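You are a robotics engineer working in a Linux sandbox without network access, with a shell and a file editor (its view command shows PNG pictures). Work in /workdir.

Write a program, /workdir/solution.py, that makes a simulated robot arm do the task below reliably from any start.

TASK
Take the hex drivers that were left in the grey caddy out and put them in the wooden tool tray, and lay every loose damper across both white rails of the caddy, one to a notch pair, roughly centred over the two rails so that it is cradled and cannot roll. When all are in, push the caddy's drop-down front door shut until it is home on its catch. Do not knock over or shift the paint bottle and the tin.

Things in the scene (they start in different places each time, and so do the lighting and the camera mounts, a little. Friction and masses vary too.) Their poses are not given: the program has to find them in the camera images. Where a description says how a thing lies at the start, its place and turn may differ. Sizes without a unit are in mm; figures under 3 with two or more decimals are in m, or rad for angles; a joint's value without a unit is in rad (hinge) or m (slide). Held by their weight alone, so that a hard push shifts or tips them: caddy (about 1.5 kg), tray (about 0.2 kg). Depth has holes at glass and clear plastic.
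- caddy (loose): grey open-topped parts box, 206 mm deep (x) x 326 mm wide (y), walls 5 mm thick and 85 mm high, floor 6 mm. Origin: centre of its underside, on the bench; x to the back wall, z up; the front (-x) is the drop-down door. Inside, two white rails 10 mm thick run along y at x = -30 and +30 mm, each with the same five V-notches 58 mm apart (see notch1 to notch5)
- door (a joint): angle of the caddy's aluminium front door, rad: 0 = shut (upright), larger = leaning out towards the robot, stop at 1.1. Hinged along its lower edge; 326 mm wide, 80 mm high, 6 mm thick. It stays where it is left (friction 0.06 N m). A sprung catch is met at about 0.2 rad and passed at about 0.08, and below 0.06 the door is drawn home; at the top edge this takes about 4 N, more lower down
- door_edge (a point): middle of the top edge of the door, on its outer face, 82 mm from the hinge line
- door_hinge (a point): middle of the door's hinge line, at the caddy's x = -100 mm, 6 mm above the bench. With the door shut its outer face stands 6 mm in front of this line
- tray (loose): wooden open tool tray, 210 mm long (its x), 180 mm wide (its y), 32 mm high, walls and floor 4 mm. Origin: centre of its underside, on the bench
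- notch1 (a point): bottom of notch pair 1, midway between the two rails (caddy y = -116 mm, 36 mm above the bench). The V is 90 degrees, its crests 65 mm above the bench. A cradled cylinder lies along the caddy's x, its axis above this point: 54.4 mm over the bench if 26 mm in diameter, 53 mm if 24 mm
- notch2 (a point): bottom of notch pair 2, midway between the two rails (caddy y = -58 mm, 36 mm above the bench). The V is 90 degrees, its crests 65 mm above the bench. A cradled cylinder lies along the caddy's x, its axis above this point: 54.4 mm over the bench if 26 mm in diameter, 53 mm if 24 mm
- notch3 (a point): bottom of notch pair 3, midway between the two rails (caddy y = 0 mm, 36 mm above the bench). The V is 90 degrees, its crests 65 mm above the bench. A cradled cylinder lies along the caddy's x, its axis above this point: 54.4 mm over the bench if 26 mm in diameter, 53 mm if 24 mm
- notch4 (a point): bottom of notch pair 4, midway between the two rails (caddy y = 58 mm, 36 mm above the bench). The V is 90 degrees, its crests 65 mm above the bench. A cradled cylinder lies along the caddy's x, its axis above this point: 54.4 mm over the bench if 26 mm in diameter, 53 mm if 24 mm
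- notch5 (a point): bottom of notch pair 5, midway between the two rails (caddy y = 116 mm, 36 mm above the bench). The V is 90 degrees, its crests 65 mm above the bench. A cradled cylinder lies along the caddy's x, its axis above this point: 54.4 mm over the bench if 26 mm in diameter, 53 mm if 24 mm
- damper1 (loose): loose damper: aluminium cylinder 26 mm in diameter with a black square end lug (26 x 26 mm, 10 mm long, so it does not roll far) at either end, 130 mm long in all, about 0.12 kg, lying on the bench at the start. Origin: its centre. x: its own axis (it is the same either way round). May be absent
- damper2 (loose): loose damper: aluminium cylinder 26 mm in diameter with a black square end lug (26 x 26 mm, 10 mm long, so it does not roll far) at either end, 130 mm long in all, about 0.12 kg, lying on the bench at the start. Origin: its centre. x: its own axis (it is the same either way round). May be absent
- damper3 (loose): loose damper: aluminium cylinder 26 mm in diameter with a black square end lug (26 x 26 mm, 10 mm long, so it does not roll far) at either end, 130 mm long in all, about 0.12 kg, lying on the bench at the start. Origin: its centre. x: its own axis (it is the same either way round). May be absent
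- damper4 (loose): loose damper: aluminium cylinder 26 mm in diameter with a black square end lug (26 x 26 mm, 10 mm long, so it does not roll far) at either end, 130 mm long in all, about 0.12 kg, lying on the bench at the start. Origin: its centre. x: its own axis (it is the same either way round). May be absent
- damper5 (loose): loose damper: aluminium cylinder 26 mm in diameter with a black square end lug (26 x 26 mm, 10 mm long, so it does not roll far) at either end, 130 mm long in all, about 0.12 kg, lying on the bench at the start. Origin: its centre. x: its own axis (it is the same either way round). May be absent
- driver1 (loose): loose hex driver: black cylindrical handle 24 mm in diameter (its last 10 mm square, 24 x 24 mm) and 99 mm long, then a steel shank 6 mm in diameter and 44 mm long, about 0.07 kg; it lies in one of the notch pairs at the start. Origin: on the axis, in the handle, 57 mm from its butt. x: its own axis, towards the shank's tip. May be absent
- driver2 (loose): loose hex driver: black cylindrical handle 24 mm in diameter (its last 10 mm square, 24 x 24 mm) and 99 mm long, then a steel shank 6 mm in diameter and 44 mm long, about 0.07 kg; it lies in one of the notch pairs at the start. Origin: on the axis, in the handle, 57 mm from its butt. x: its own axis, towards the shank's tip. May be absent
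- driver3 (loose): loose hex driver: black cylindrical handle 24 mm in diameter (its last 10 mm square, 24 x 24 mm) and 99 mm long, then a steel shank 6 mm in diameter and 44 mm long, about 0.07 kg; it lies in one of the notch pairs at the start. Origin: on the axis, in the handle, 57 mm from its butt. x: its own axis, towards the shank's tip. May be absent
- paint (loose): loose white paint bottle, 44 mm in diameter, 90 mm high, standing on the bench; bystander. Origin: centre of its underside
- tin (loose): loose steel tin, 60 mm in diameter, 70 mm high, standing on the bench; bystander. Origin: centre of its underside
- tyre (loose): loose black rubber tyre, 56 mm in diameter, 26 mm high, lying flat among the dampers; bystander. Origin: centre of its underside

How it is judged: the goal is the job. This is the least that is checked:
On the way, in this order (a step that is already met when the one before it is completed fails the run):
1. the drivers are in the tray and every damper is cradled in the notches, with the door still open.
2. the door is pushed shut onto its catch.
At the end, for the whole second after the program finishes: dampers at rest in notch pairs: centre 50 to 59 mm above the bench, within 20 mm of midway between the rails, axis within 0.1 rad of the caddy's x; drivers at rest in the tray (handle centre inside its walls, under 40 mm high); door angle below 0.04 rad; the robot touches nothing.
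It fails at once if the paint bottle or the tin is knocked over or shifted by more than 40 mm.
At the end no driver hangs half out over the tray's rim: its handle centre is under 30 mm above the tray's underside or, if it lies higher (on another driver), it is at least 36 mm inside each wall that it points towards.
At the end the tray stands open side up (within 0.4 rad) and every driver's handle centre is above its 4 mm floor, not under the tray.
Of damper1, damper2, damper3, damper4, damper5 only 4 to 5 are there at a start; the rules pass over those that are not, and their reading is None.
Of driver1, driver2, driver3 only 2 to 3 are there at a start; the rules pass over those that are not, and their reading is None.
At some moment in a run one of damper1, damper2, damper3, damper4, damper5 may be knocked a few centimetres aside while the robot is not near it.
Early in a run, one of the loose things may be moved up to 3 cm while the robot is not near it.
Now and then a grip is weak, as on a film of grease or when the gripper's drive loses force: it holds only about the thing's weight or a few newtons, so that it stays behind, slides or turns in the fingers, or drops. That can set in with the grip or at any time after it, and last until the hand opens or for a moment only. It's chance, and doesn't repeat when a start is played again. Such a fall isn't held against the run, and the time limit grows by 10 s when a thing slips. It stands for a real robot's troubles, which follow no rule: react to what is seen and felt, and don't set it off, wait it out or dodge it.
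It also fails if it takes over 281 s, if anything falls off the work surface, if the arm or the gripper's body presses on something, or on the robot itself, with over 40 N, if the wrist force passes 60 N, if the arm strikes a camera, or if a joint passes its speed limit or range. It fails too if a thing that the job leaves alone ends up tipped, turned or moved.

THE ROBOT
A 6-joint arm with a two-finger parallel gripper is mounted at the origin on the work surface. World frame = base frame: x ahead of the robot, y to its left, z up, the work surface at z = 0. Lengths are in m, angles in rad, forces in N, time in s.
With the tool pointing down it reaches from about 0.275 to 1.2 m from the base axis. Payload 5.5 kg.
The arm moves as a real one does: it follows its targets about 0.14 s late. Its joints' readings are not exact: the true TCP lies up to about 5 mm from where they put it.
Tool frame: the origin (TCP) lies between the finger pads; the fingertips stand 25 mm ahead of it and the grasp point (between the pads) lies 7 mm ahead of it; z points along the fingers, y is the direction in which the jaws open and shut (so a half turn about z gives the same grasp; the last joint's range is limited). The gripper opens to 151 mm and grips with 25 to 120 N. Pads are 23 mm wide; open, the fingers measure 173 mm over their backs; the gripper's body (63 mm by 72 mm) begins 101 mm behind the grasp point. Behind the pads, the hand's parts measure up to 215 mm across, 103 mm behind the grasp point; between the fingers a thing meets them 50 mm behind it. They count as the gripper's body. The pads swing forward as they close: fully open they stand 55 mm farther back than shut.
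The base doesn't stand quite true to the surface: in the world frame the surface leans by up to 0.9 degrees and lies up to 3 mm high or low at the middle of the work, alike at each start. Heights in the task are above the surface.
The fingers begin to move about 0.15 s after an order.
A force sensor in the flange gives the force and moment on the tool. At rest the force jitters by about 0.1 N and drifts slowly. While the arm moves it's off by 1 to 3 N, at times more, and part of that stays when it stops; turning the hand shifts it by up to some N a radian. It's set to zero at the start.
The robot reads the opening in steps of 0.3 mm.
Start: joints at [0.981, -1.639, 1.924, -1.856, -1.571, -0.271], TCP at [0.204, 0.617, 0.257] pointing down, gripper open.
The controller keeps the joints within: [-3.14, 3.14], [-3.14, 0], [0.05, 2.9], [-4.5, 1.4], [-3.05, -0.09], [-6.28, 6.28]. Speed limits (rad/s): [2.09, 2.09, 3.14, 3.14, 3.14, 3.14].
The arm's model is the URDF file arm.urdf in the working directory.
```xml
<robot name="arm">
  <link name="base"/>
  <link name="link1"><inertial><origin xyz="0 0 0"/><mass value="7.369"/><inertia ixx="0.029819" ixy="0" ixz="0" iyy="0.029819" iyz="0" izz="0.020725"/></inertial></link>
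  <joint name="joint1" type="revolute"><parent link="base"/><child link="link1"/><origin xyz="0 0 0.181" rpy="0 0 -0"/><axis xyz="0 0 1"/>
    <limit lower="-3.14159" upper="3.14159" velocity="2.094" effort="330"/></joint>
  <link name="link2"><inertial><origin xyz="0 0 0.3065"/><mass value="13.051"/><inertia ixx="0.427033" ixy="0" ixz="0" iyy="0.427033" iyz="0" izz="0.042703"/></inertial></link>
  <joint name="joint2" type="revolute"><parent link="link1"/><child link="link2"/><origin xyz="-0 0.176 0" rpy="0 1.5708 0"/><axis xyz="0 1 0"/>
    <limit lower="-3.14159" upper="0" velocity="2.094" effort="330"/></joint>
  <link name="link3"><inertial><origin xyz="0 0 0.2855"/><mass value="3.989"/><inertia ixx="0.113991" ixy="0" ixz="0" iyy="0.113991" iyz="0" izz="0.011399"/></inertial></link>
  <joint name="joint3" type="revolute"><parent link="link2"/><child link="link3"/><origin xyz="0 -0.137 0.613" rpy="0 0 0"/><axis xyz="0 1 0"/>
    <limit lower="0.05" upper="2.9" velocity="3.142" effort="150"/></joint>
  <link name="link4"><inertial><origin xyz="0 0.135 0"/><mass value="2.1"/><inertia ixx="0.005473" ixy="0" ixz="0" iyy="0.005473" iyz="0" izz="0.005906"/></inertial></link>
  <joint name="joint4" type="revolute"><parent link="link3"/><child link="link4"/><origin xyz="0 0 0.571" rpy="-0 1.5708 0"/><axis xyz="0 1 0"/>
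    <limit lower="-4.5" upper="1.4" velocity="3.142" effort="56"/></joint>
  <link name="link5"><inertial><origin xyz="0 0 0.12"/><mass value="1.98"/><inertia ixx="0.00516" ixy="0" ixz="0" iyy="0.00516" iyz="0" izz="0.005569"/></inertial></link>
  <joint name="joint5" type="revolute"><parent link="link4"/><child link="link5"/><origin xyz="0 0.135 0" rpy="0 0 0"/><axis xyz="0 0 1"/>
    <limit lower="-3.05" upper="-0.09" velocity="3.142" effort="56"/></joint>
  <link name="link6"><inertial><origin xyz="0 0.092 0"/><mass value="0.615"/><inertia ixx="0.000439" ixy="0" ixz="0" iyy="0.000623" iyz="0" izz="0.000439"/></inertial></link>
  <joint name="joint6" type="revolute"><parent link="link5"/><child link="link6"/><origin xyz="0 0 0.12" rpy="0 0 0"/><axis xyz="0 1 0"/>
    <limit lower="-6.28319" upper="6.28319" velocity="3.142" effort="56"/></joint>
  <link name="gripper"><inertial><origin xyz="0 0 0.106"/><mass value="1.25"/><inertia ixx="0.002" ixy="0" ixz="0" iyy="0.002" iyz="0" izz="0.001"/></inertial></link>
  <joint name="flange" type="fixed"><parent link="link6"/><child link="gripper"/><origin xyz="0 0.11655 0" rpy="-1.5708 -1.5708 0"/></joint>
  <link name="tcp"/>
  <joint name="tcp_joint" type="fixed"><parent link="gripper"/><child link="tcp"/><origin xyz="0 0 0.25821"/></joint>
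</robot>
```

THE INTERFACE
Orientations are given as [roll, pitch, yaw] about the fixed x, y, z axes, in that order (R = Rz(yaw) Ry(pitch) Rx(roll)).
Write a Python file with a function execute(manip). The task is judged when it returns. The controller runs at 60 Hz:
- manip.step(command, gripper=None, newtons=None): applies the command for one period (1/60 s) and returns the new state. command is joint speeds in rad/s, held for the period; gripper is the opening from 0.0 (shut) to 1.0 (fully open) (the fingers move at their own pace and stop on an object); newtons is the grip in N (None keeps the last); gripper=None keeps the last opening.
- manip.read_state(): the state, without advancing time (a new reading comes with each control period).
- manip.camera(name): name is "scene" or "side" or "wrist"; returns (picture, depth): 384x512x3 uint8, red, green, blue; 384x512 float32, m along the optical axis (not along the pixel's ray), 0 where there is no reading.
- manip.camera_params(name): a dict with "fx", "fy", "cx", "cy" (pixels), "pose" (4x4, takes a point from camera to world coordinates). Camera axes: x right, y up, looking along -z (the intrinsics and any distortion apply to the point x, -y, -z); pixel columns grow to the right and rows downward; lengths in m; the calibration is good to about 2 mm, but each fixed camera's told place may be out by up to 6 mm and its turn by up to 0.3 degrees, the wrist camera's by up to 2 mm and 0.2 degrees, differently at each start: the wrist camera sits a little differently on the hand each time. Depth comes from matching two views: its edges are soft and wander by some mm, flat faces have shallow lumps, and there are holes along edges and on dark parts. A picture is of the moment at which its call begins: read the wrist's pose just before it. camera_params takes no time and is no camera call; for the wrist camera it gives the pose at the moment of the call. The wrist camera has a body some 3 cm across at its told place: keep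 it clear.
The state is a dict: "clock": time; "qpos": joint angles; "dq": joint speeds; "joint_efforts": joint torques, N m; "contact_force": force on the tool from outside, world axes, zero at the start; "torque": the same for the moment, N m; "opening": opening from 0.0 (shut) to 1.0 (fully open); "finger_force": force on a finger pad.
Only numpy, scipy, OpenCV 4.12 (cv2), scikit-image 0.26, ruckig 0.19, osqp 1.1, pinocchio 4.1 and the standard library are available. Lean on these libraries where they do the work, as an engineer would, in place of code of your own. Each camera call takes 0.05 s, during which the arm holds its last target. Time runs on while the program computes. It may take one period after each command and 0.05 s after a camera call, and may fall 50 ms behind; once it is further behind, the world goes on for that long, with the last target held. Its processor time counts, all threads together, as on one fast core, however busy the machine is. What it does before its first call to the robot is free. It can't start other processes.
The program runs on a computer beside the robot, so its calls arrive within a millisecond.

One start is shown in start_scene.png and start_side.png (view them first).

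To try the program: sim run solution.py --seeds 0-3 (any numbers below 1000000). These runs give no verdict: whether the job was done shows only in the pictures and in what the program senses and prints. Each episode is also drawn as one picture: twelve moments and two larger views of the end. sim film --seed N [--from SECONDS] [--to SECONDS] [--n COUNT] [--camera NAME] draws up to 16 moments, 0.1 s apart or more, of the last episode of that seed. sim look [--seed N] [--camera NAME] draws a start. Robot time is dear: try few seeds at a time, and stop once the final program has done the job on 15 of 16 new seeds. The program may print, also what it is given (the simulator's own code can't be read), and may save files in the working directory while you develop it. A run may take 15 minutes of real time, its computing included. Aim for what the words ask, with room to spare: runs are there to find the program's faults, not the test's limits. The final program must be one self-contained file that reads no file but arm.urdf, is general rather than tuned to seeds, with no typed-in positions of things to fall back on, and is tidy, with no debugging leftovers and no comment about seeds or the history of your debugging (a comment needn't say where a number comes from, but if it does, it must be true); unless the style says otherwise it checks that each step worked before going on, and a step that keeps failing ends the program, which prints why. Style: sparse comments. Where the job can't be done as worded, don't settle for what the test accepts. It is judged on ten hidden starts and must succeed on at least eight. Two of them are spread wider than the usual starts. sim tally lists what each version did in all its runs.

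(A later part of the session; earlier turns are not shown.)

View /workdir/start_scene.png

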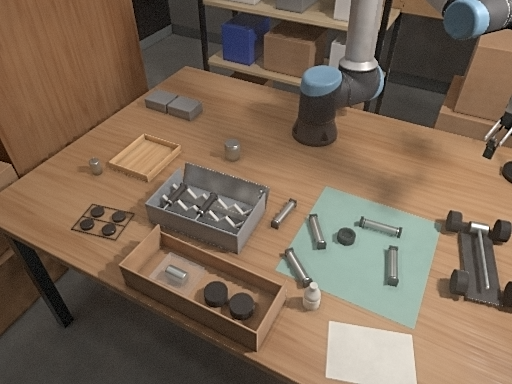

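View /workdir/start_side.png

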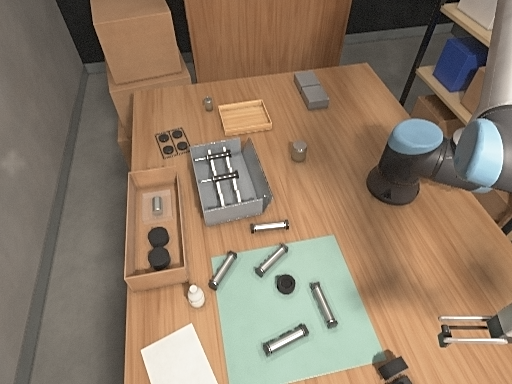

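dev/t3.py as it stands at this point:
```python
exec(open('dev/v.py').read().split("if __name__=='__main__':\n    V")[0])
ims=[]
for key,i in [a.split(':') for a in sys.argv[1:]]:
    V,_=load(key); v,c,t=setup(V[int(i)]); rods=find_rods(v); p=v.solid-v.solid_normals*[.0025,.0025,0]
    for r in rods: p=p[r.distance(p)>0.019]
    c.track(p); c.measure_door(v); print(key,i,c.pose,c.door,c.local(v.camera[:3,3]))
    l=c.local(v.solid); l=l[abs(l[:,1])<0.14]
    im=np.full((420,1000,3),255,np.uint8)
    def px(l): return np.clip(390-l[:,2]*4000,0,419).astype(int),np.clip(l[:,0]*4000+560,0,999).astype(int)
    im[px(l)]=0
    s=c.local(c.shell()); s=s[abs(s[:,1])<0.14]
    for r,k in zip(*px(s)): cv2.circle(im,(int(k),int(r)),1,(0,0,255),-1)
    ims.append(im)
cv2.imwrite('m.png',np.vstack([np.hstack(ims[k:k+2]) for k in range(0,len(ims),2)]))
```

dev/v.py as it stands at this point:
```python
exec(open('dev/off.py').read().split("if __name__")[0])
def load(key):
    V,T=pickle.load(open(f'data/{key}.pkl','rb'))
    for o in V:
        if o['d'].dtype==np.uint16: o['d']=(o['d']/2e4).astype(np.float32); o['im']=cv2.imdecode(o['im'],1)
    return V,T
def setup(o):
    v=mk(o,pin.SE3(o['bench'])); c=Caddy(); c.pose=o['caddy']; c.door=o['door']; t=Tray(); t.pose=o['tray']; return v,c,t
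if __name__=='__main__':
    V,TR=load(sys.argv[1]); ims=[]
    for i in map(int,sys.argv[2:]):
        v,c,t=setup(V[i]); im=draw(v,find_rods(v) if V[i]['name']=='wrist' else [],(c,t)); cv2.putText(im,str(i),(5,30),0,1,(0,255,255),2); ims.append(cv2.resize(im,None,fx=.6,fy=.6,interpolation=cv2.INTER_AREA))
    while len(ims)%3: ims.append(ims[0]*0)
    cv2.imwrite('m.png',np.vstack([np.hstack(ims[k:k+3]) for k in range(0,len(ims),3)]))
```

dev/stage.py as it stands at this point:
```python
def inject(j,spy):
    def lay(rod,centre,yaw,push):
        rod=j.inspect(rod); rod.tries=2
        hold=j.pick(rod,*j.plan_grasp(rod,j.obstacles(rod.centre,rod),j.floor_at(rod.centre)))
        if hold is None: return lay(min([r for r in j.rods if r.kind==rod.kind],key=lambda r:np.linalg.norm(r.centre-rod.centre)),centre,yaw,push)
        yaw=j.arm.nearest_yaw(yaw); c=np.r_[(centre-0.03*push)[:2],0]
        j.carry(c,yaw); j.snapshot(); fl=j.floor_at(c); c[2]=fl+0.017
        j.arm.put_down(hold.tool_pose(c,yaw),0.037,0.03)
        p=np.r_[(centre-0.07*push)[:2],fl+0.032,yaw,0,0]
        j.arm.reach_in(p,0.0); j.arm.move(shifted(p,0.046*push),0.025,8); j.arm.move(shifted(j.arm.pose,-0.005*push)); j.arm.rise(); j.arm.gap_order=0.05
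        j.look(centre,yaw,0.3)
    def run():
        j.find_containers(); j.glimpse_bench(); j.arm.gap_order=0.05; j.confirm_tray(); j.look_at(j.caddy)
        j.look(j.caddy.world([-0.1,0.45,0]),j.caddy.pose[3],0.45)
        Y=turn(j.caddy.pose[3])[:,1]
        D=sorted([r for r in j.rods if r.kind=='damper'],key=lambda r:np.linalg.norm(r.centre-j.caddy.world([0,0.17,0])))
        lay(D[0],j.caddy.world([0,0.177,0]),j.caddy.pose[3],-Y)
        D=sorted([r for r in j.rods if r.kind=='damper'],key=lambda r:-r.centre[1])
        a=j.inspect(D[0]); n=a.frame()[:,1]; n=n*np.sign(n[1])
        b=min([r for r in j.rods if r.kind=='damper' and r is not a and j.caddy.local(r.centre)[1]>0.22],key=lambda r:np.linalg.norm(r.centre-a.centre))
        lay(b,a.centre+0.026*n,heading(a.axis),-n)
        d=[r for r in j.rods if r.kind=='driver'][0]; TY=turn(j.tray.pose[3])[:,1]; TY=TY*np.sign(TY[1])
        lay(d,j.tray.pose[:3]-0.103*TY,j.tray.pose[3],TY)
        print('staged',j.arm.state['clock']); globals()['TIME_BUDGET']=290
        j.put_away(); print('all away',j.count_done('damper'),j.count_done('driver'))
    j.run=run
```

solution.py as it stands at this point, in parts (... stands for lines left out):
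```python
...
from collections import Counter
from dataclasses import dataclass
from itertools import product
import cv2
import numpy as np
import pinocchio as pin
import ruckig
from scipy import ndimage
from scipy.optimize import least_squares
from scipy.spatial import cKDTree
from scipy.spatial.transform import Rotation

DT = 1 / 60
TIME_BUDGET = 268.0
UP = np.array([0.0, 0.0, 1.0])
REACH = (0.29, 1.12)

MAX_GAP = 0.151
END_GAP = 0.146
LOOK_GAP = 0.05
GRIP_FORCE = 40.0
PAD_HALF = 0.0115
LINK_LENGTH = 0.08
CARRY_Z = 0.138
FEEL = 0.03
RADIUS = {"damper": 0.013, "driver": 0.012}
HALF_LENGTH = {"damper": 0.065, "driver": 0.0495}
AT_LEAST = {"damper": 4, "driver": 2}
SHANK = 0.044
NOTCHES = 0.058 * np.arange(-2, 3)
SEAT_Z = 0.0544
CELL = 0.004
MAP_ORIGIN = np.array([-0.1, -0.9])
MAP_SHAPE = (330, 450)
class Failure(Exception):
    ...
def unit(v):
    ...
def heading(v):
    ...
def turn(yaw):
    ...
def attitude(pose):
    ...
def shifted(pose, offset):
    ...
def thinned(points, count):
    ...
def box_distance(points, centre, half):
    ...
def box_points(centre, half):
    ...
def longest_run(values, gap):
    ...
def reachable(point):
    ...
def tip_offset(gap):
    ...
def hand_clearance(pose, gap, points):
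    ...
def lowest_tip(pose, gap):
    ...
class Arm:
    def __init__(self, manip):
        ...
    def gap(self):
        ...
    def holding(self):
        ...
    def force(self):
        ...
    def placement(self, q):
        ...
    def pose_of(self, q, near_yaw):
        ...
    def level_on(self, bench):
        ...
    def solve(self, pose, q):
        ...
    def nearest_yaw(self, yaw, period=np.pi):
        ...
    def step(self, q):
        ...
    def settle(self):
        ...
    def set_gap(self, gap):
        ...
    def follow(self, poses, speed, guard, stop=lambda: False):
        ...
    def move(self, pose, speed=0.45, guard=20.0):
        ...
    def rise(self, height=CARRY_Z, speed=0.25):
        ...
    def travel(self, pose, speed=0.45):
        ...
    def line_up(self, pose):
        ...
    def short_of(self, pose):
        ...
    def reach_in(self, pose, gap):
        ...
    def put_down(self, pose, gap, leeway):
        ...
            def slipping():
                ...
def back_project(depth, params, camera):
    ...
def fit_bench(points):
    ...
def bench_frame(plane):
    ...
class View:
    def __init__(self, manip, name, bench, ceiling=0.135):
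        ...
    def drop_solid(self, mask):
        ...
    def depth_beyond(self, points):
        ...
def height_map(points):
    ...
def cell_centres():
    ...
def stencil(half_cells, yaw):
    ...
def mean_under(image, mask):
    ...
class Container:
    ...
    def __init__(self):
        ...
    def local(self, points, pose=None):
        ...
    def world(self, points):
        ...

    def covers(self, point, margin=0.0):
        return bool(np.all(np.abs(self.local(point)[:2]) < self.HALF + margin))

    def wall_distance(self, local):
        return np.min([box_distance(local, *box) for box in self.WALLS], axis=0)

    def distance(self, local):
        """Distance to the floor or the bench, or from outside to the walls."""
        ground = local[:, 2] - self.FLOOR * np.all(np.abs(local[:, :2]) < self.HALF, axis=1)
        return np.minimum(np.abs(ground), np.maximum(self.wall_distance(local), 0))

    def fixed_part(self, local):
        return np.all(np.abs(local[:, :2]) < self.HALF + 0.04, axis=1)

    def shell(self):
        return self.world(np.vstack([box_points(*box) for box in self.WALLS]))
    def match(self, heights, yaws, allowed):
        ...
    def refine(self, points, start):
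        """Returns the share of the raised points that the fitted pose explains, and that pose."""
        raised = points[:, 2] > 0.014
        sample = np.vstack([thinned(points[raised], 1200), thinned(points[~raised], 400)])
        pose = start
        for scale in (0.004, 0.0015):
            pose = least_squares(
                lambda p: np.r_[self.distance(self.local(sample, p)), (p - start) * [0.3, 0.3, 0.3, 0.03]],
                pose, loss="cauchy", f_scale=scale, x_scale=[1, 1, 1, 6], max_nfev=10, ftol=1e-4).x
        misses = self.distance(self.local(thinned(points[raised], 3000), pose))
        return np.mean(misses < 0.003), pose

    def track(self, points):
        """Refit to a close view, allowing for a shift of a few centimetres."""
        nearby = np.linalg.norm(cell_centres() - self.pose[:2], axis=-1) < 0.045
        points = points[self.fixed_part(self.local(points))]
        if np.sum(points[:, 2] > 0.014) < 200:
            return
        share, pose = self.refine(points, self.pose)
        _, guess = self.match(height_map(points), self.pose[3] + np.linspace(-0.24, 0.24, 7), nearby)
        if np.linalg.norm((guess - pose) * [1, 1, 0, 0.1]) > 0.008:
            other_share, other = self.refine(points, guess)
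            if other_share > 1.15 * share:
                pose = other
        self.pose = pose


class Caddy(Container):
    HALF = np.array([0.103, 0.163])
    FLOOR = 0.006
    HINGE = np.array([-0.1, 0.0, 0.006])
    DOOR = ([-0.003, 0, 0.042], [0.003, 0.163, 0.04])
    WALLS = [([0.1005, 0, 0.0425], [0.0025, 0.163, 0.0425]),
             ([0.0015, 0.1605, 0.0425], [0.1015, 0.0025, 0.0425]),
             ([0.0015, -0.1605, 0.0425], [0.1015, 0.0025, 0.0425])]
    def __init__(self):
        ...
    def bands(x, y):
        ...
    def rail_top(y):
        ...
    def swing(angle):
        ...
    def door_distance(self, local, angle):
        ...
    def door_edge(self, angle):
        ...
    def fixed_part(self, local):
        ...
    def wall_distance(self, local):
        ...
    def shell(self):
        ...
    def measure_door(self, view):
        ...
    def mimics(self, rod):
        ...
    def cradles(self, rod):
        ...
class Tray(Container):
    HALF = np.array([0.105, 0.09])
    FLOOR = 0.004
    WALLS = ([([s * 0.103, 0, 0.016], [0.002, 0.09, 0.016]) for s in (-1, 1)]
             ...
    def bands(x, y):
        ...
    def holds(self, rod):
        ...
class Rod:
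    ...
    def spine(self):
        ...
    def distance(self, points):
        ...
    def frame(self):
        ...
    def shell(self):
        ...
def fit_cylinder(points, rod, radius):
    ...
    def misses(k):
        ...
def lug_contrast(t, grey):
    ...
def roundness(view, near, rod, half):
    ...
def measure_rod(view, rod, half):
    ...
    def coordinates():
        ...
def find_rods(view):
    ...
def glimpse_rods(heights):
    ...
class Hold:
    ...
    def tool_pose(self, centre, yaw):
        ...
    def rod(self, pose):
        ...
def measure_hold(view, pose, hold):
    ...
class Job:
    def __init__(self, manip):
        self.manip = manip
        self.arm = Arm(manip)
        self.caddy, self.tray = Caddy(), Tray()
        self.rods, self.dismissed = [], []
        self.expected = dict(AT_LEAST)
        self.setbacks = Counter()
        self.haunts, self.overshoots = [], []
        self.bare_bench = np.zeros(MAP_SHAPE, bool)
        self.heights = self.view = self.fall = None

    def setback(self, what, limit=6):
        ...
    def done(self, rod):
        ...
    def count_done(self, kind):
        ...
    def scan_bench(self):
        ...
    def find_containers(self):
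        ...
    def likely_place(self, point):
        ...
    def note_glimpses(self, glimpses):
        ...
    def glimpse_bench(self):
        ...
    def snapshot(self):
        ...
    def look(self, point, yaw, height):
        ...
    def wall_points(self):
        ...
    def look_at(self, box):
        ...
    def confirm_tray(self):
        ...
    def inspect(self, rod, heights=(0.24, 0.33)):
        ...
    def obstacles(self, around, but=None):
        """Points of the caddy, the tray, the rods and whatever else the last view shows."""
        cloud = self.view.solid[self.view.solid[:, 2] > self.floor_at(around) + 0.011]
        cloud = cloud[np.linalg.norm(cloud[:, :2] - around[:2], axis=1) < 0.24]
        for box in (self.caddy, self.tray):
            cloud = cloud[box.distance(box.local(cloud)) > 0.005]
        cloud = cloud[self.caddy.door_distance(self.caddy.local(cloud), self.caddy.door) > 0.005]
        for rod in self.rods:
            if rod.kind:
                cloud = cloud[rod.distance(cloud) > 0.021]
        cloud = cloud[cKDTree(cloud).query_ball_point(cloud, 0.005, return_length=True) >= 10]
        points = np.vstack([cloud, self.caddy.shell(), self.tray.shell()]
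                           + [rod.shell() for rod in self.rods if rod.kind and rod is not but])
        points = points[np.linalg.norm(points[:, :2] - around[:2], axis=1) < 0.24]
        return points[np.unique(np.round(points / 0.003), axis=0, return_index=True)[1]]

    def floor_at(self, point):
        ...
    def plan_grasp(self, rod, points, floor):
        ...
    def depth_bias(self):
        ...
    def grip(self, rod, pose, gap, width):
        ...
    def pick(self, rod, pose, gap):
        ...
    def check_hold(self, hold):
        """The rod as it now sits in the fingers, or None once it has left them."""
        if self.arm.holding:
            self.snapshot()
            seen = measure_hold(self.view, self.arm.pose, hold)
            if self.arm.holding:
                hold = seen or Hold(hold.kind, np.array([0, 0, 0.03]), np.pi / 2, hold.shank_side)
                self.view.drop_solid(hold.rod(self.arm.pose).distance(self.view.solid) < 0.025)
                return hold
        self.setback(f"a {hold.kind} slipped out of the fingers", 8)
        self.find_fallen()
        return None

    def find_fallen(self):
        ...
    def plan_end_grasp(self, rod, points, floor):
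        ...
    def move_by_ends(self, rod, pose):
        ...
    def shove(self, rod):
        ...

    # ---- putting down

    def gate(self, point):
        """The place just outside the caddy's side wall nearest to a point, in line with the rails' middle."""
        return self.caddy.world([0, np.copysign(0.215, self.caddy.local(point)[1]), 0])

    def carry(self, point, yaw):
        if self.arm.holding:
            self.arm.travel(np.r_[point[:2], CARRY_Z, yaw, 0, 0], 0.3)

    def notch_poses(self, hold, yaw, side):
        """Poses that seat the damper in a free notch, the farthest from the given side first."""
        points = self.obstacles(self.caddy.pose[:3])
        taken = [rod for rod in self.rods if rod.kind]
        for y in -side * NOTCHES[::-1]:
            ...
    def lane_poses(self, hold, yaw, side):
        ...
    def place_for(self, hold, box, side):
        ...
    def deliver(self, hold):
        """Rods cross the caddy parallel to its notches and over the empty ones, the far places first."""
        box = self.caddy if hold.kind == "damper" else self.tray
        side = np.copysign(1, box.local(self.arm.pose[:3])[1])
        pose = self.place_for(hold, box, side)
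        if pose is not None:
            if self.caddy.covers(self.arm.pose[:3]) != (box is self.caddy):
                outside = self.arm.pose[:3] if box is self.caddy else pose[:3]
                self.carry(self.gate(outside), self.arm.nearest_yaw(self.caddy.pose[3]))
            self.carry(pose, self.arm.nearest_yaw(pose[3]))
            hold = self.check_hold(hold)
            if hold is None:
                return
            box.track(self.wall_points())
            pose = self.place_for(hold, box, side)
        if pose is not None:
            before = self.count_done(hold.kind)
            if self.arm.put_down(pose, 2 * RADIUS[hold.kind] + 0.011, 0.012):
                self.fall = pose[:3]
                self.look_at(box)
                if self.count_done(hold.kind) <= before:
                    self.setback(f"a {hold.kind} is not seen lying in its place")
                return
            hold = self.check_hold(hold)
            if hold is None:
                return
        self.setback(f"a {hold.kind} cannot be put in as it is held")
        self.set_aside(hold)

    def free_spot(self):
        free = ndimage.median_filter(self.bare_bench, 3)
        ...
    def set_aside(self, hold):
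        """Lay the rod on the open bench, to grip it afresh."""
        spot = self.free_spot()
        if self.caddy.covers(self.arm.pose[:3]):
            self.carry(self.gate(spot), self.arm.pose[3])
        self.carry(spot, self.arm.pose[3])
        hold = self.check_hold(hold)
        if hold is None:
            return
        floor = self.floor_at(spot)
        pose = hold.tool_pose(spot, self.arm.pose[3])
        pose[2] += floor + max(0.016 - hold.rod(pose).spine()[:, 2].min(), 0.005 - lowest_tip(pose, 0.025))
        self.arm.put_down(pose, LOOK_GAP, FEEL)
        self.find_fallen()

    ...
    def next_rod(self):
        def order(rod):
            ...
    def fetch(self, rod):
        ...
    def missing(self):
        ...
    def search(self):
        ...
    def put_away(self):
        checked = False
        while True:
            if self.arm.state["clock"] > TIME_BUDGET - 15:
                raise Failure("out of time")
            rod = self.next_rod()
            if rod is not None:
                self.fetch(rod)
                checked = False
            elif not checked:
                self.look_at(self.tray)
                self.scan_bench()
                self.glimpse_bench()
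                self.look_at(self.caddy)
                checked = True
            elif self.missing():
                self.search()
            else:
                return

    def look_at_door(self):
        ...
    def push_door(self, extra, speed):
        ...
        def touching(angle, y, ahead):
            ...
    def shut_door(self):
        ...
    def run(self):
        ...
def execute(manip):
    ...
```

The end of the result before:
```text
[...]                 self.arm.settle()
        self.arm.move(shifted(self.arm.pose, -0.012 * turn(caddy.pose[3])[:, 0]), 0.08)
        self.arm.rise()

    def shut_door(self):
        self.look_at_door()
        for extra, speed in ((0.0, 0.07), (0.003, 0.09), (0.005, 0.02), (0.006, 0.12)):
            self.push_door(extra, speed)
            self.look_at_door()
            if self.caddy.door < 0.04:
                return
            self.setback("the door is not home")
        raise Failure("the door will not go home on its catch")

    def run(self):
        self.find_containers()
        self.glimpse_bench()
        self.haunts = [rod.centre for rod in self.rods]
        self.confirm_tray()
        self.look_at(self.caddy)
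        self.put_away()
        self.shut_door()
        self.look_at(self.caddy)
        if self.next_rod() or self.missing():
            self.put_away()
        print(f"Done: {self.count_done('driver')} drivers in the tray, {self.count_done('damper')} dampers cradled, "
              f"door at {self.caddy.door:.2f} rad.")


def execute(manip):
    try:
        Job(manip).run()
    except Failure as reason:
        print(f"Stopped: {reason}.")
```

```bash
cd /workdir; python - <<'E'
exec(open('dev/ed.py').read())
rep('''    def carry(self, point, yaw):
        if self.arm.holding:
            self.arm.travel(np.r_[point[:2], CARRY_Z, yaw, 0, 0], 0.3)
''','''    def carry(self, hold, point, yaw):
        """A rod that has turned in the fingers hangs low and is carried higher."""
        hang = -hold.rod(np.zeros(6)).spine()[:, 2].min()
        height = CARRY_Z + max(0, hang - 0.025)
        if self.arm.holding:
            self.arm.rise(height)
            self.arm.travel(np.r_[point[:2], height, yaw, 0, 0], 0.3)
''')
s=s.replace("self.carry(self.gate","self.carry(hold, self.gate").replace("self.carry(pose,","self.carry(hold, pose,").replace("self.carry(spot,","self.carry(hold, spot,")
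rep('''        self.set_aside(hold)

''','''        self.set_aside(hold)
        self.look_at(box)

''')
rep("TIME_BUDGET = 268.0","TIME_LIMIT = 281.0\nSLIP_ALLOWANCE = 10.0")
rep('''        self.setback(f"a {hold.kind} slipped out of the fingers", 8)
''','''        self.deadline += SLIP_ALLOWANCE
        self.setback(f"a {hold.kind} slipped out of the fingers", 8)
''')
rep('''        self.setbacks = Counter()
''','''        self.setbacks = Counter()
        self.deadline = TIME_LIMIT
''')
rep('''            if self.arm.state["clock"] > TIME_BUDGET - 15:
                raise Failure("out of time")
            rod = self.next_rod()
            if rod is not None:
''','''            rod, time_left = self.next_rod(), self.deadline - self.arm.state["clock"]
            if time_left < 25:
                if rod is not None or self.missing():
                    raise Failure("out of time")
                return
            if rod is not None:
''')
E
sed -i "s/j.carry(c,yaw)/j.carry(hold,c,yaw)/; s/globals()\['TIME_BUDGET'\]=290/j.deadline=300/" dev/stage.py
cat > dev/t10.py <<'E'
exec(open('dev/v.py').read().split("if __name__=='__main__':\n    V")[0])
print(cKDTree(np.zeros((0,3))).query_ball_point(np.zeros((0,3)),0.005,return_length=True))
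rng=np.random.default_rng(1); res={}
for key in sys.argv[1:]:
    V,T=load(key)
    for i,o in enumerate(V):
        if o['name']!='wrist' or i<4: continue
        v,c,t=setup(o); P=o['pose']
        for b in (c,t):
            if not b.covers(P[:3]): continue
            j=Job(Fake(dict(scene=o))); j.view=View(Fake(dict(wrist=o)),'wrist',pin.SE3(o['bench']),min(.135,P[2]-.036)); j.rods=find_rods(j.view) if P[2]>0.2 else []
            p=j.wall_points(); b.track(p); ref=b.pose.copy()
            for k in range(2):
                a=rng.uniform(0,6.28); b.pose=ref+np.r_[0.03*np.cos(a),0.03*np.sin(a),0,rng.uniform(-.12,.12)]; b.track(p)
                e=np.linalg.norm((b.pose-ref)*[1,1,1,0.1])*1000; res.setdefault((type(b).__name__,P[2]>0.2),[]).append(e)
                if e>4: print(key,i,type(b).__name__,round(P[2],2),(b.local(P[:3],ref)*1000).round(),((b.pose-ref)*1000).round())
for k,e in res.items(): print(k,len(e),np.percentile(e,[50,90,100]).round(1))
E
OMP_NUM_THREADS=1 python dev/t10.py 8358 8993 9547 8408
```

```text
[]
8358 12 Tray 0.32 [-30.   0. 317.] [ 0. -0. 11.  1.]
8358 35 Tray 0.14 [-16. -55. 133.] [-0. -0. 21. -1.]
8358 35 Tray 0.14 [-16. -55. 133.] [-0. -0. 21. -1.]
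9547 22 Tray 0.14 [-18.  52. 136.] [ 0. -0. 21.  0.]
9547 38 Caddy 0.14 [  -2. -120.  137.] [ -3. -58.  -0. -16.]
9547 46 Tray 0.32 [ 25.   1. 318.] [  -2.   54.   22. -112.]
9547 46 Tray 0.32 [ 25.   1. 318.] [  -2.   54.   22. -116.]
8408 5 Caddy 0.14 [  -2. -118.  136.] [ -1. -32.   0.   3.]
8408 23 Tray 0.14 [-16.  52. 115.] [37.  1.  1.  0.]
8408 24 Tray 0.32 [-29.   0. 319.] [-0. -1. 16.  3.]
('Caddy', np.True_) 106 [0.4 1.1 3.3]
('Caddy', np.False_) 54 [ 0.6  1.4 57.9]
('Tray', np.False_) 24 [ 0.2 21.1 37. ]
('Tray', np.True_) 54 [ 0.2  0.4 59.9]
```

```bash
cd /workdir; python - <<'E'
exec(open('dev/ed.py').read())
rep('''        raised = points[:, 2] > 0.014
        sample = np.vstack([thinned(points[raised], 1200), thinned(points[~raised], 400)])
''','''        raised = points[:, 2] > start[2] + 0.015
        walls, ground = thinned(points[raised], 1200), thinned(points[~raised], 400)

        def misses(pose):
            return np.r_[np.maximum(self.wall_distance(self.local(walls, pose)), 0),
                         self.ground_distance(self.local(ground, pose)), (pose - start) * [0.3, 0.3, 0.3, 0.03]]

''')
a=s.index("            pose = least_squares(\n                lambda p"); b=s.index("    def track(")
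s=s[:a]+'''            pose = least_squares(misses, pose, loss="cauchy", f_scale=scale, x_scale=[1, 1, 1, 6],
                                 max_nfev=10, ftol=1e-4).x
        return np.mean(misses(pose)[:len(walls)] < 0.002), pose

'''+s[b:]
rep('''    def distance(self, local):
        """Distance to the floor or the bench, or from outside to the walls."""
        ground = local[:, 2] - self.FLOOR * np.all(np.abs(local[:, :2]) < self.HALF, axis=1)
        return np.minimum(np.abs(ground), np.maximum(self.wall_distance(local), 0))
''','''    def ground_distance(self, local):
        return local[:, 2] - self.FLOOR * np.all(np.abs(local[:, :2]) < self.HALF, axis=1)
''')
rep("cloud = cloud[box.distance(box.local(cloud)) > 0.005]","local = box.local(cloud)\n            cloud = cloud[np.minimum(box.wall_distance(local), box.ground_distance(local)) > 0.005]")
rep("np.sum(points[:, 2] > 0.014) < 200","np.sum(points[:, 2] > self.pose[2] + 0.015) < 200")
rep('''        if np.linalg.norm((guess - pose) * [1, 1, 0, 0.1]) > 0.008:
''','''        guess[2] = pose[2]
        if np.linalg.norm((guess - pose) * [1, 1, 0, 0.1]) > 0.008:
''')
E
OMP_NUM_THREADS=1 python dev/t10.py 8358 8993 9547 8408 7312; python dev/t3.py 8993:39 8993:40 8967:44 8967:45 8967:43 7312:3
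```

```text
[]
7312 44 Caddy 0.28 [-24. 136. 283.] [ 4. 51.  0. -1.]
7312 45 Caddy 0.28 [-24. 136. 283.] [ 5. 52.  0.  6.]
7312 46 Caddy 0.28 [-23. 137. 283.] [ 5. 52.  0.  8.]
7312 49 Caddy 0.28 [-24. 136. 283.] [ 4. 52.  0.  2.]
7312 51 Caddy 0.28 [-23. 136. 283.] [ 5. 51.  0.  1.]
('Caddy', np.True_) 156 [ 0.5  1.3 51.9]
('Caddy', np.False_) 64 [0.5 1.4 3.7]
('Tray', np.False_) 30 [0.2 0.7 1.2]
('Tray', np.True_) 64 [0.2 0.5 0.7]
8993 39 [ 0.6237 -0.1505  0.005   0.1031] -2.7755575615628914e-17 [-0.1415 -0.0116  0.4523]
8993 40 [ 0.6253 -0.1511  0.0056  0.0949] 0.00499999999999997 [-0.0578 -0.0114  0.5117]
8967 44 [ 0.6313 -0.082   0.0004  0.0243] 0.009999999999999967 [-0.1423 -0.0116  0.4568]
8967 45 [ 0.6328 -0.0834  0.0011  0.0197] 0.019999999999999962 [-0.0588 -0.0112  0.5162]
8967 43 [ 0.6307 -0.0825  0.0005  0.0225] 0.1499999999999999 [-0.149  -0.0136  0.4568]
7312 3 [ 0.6189 -0.1162 -0.0045 -0.0977] 0.6299999999999997 [0.0592 0.0096 0.5218]
```

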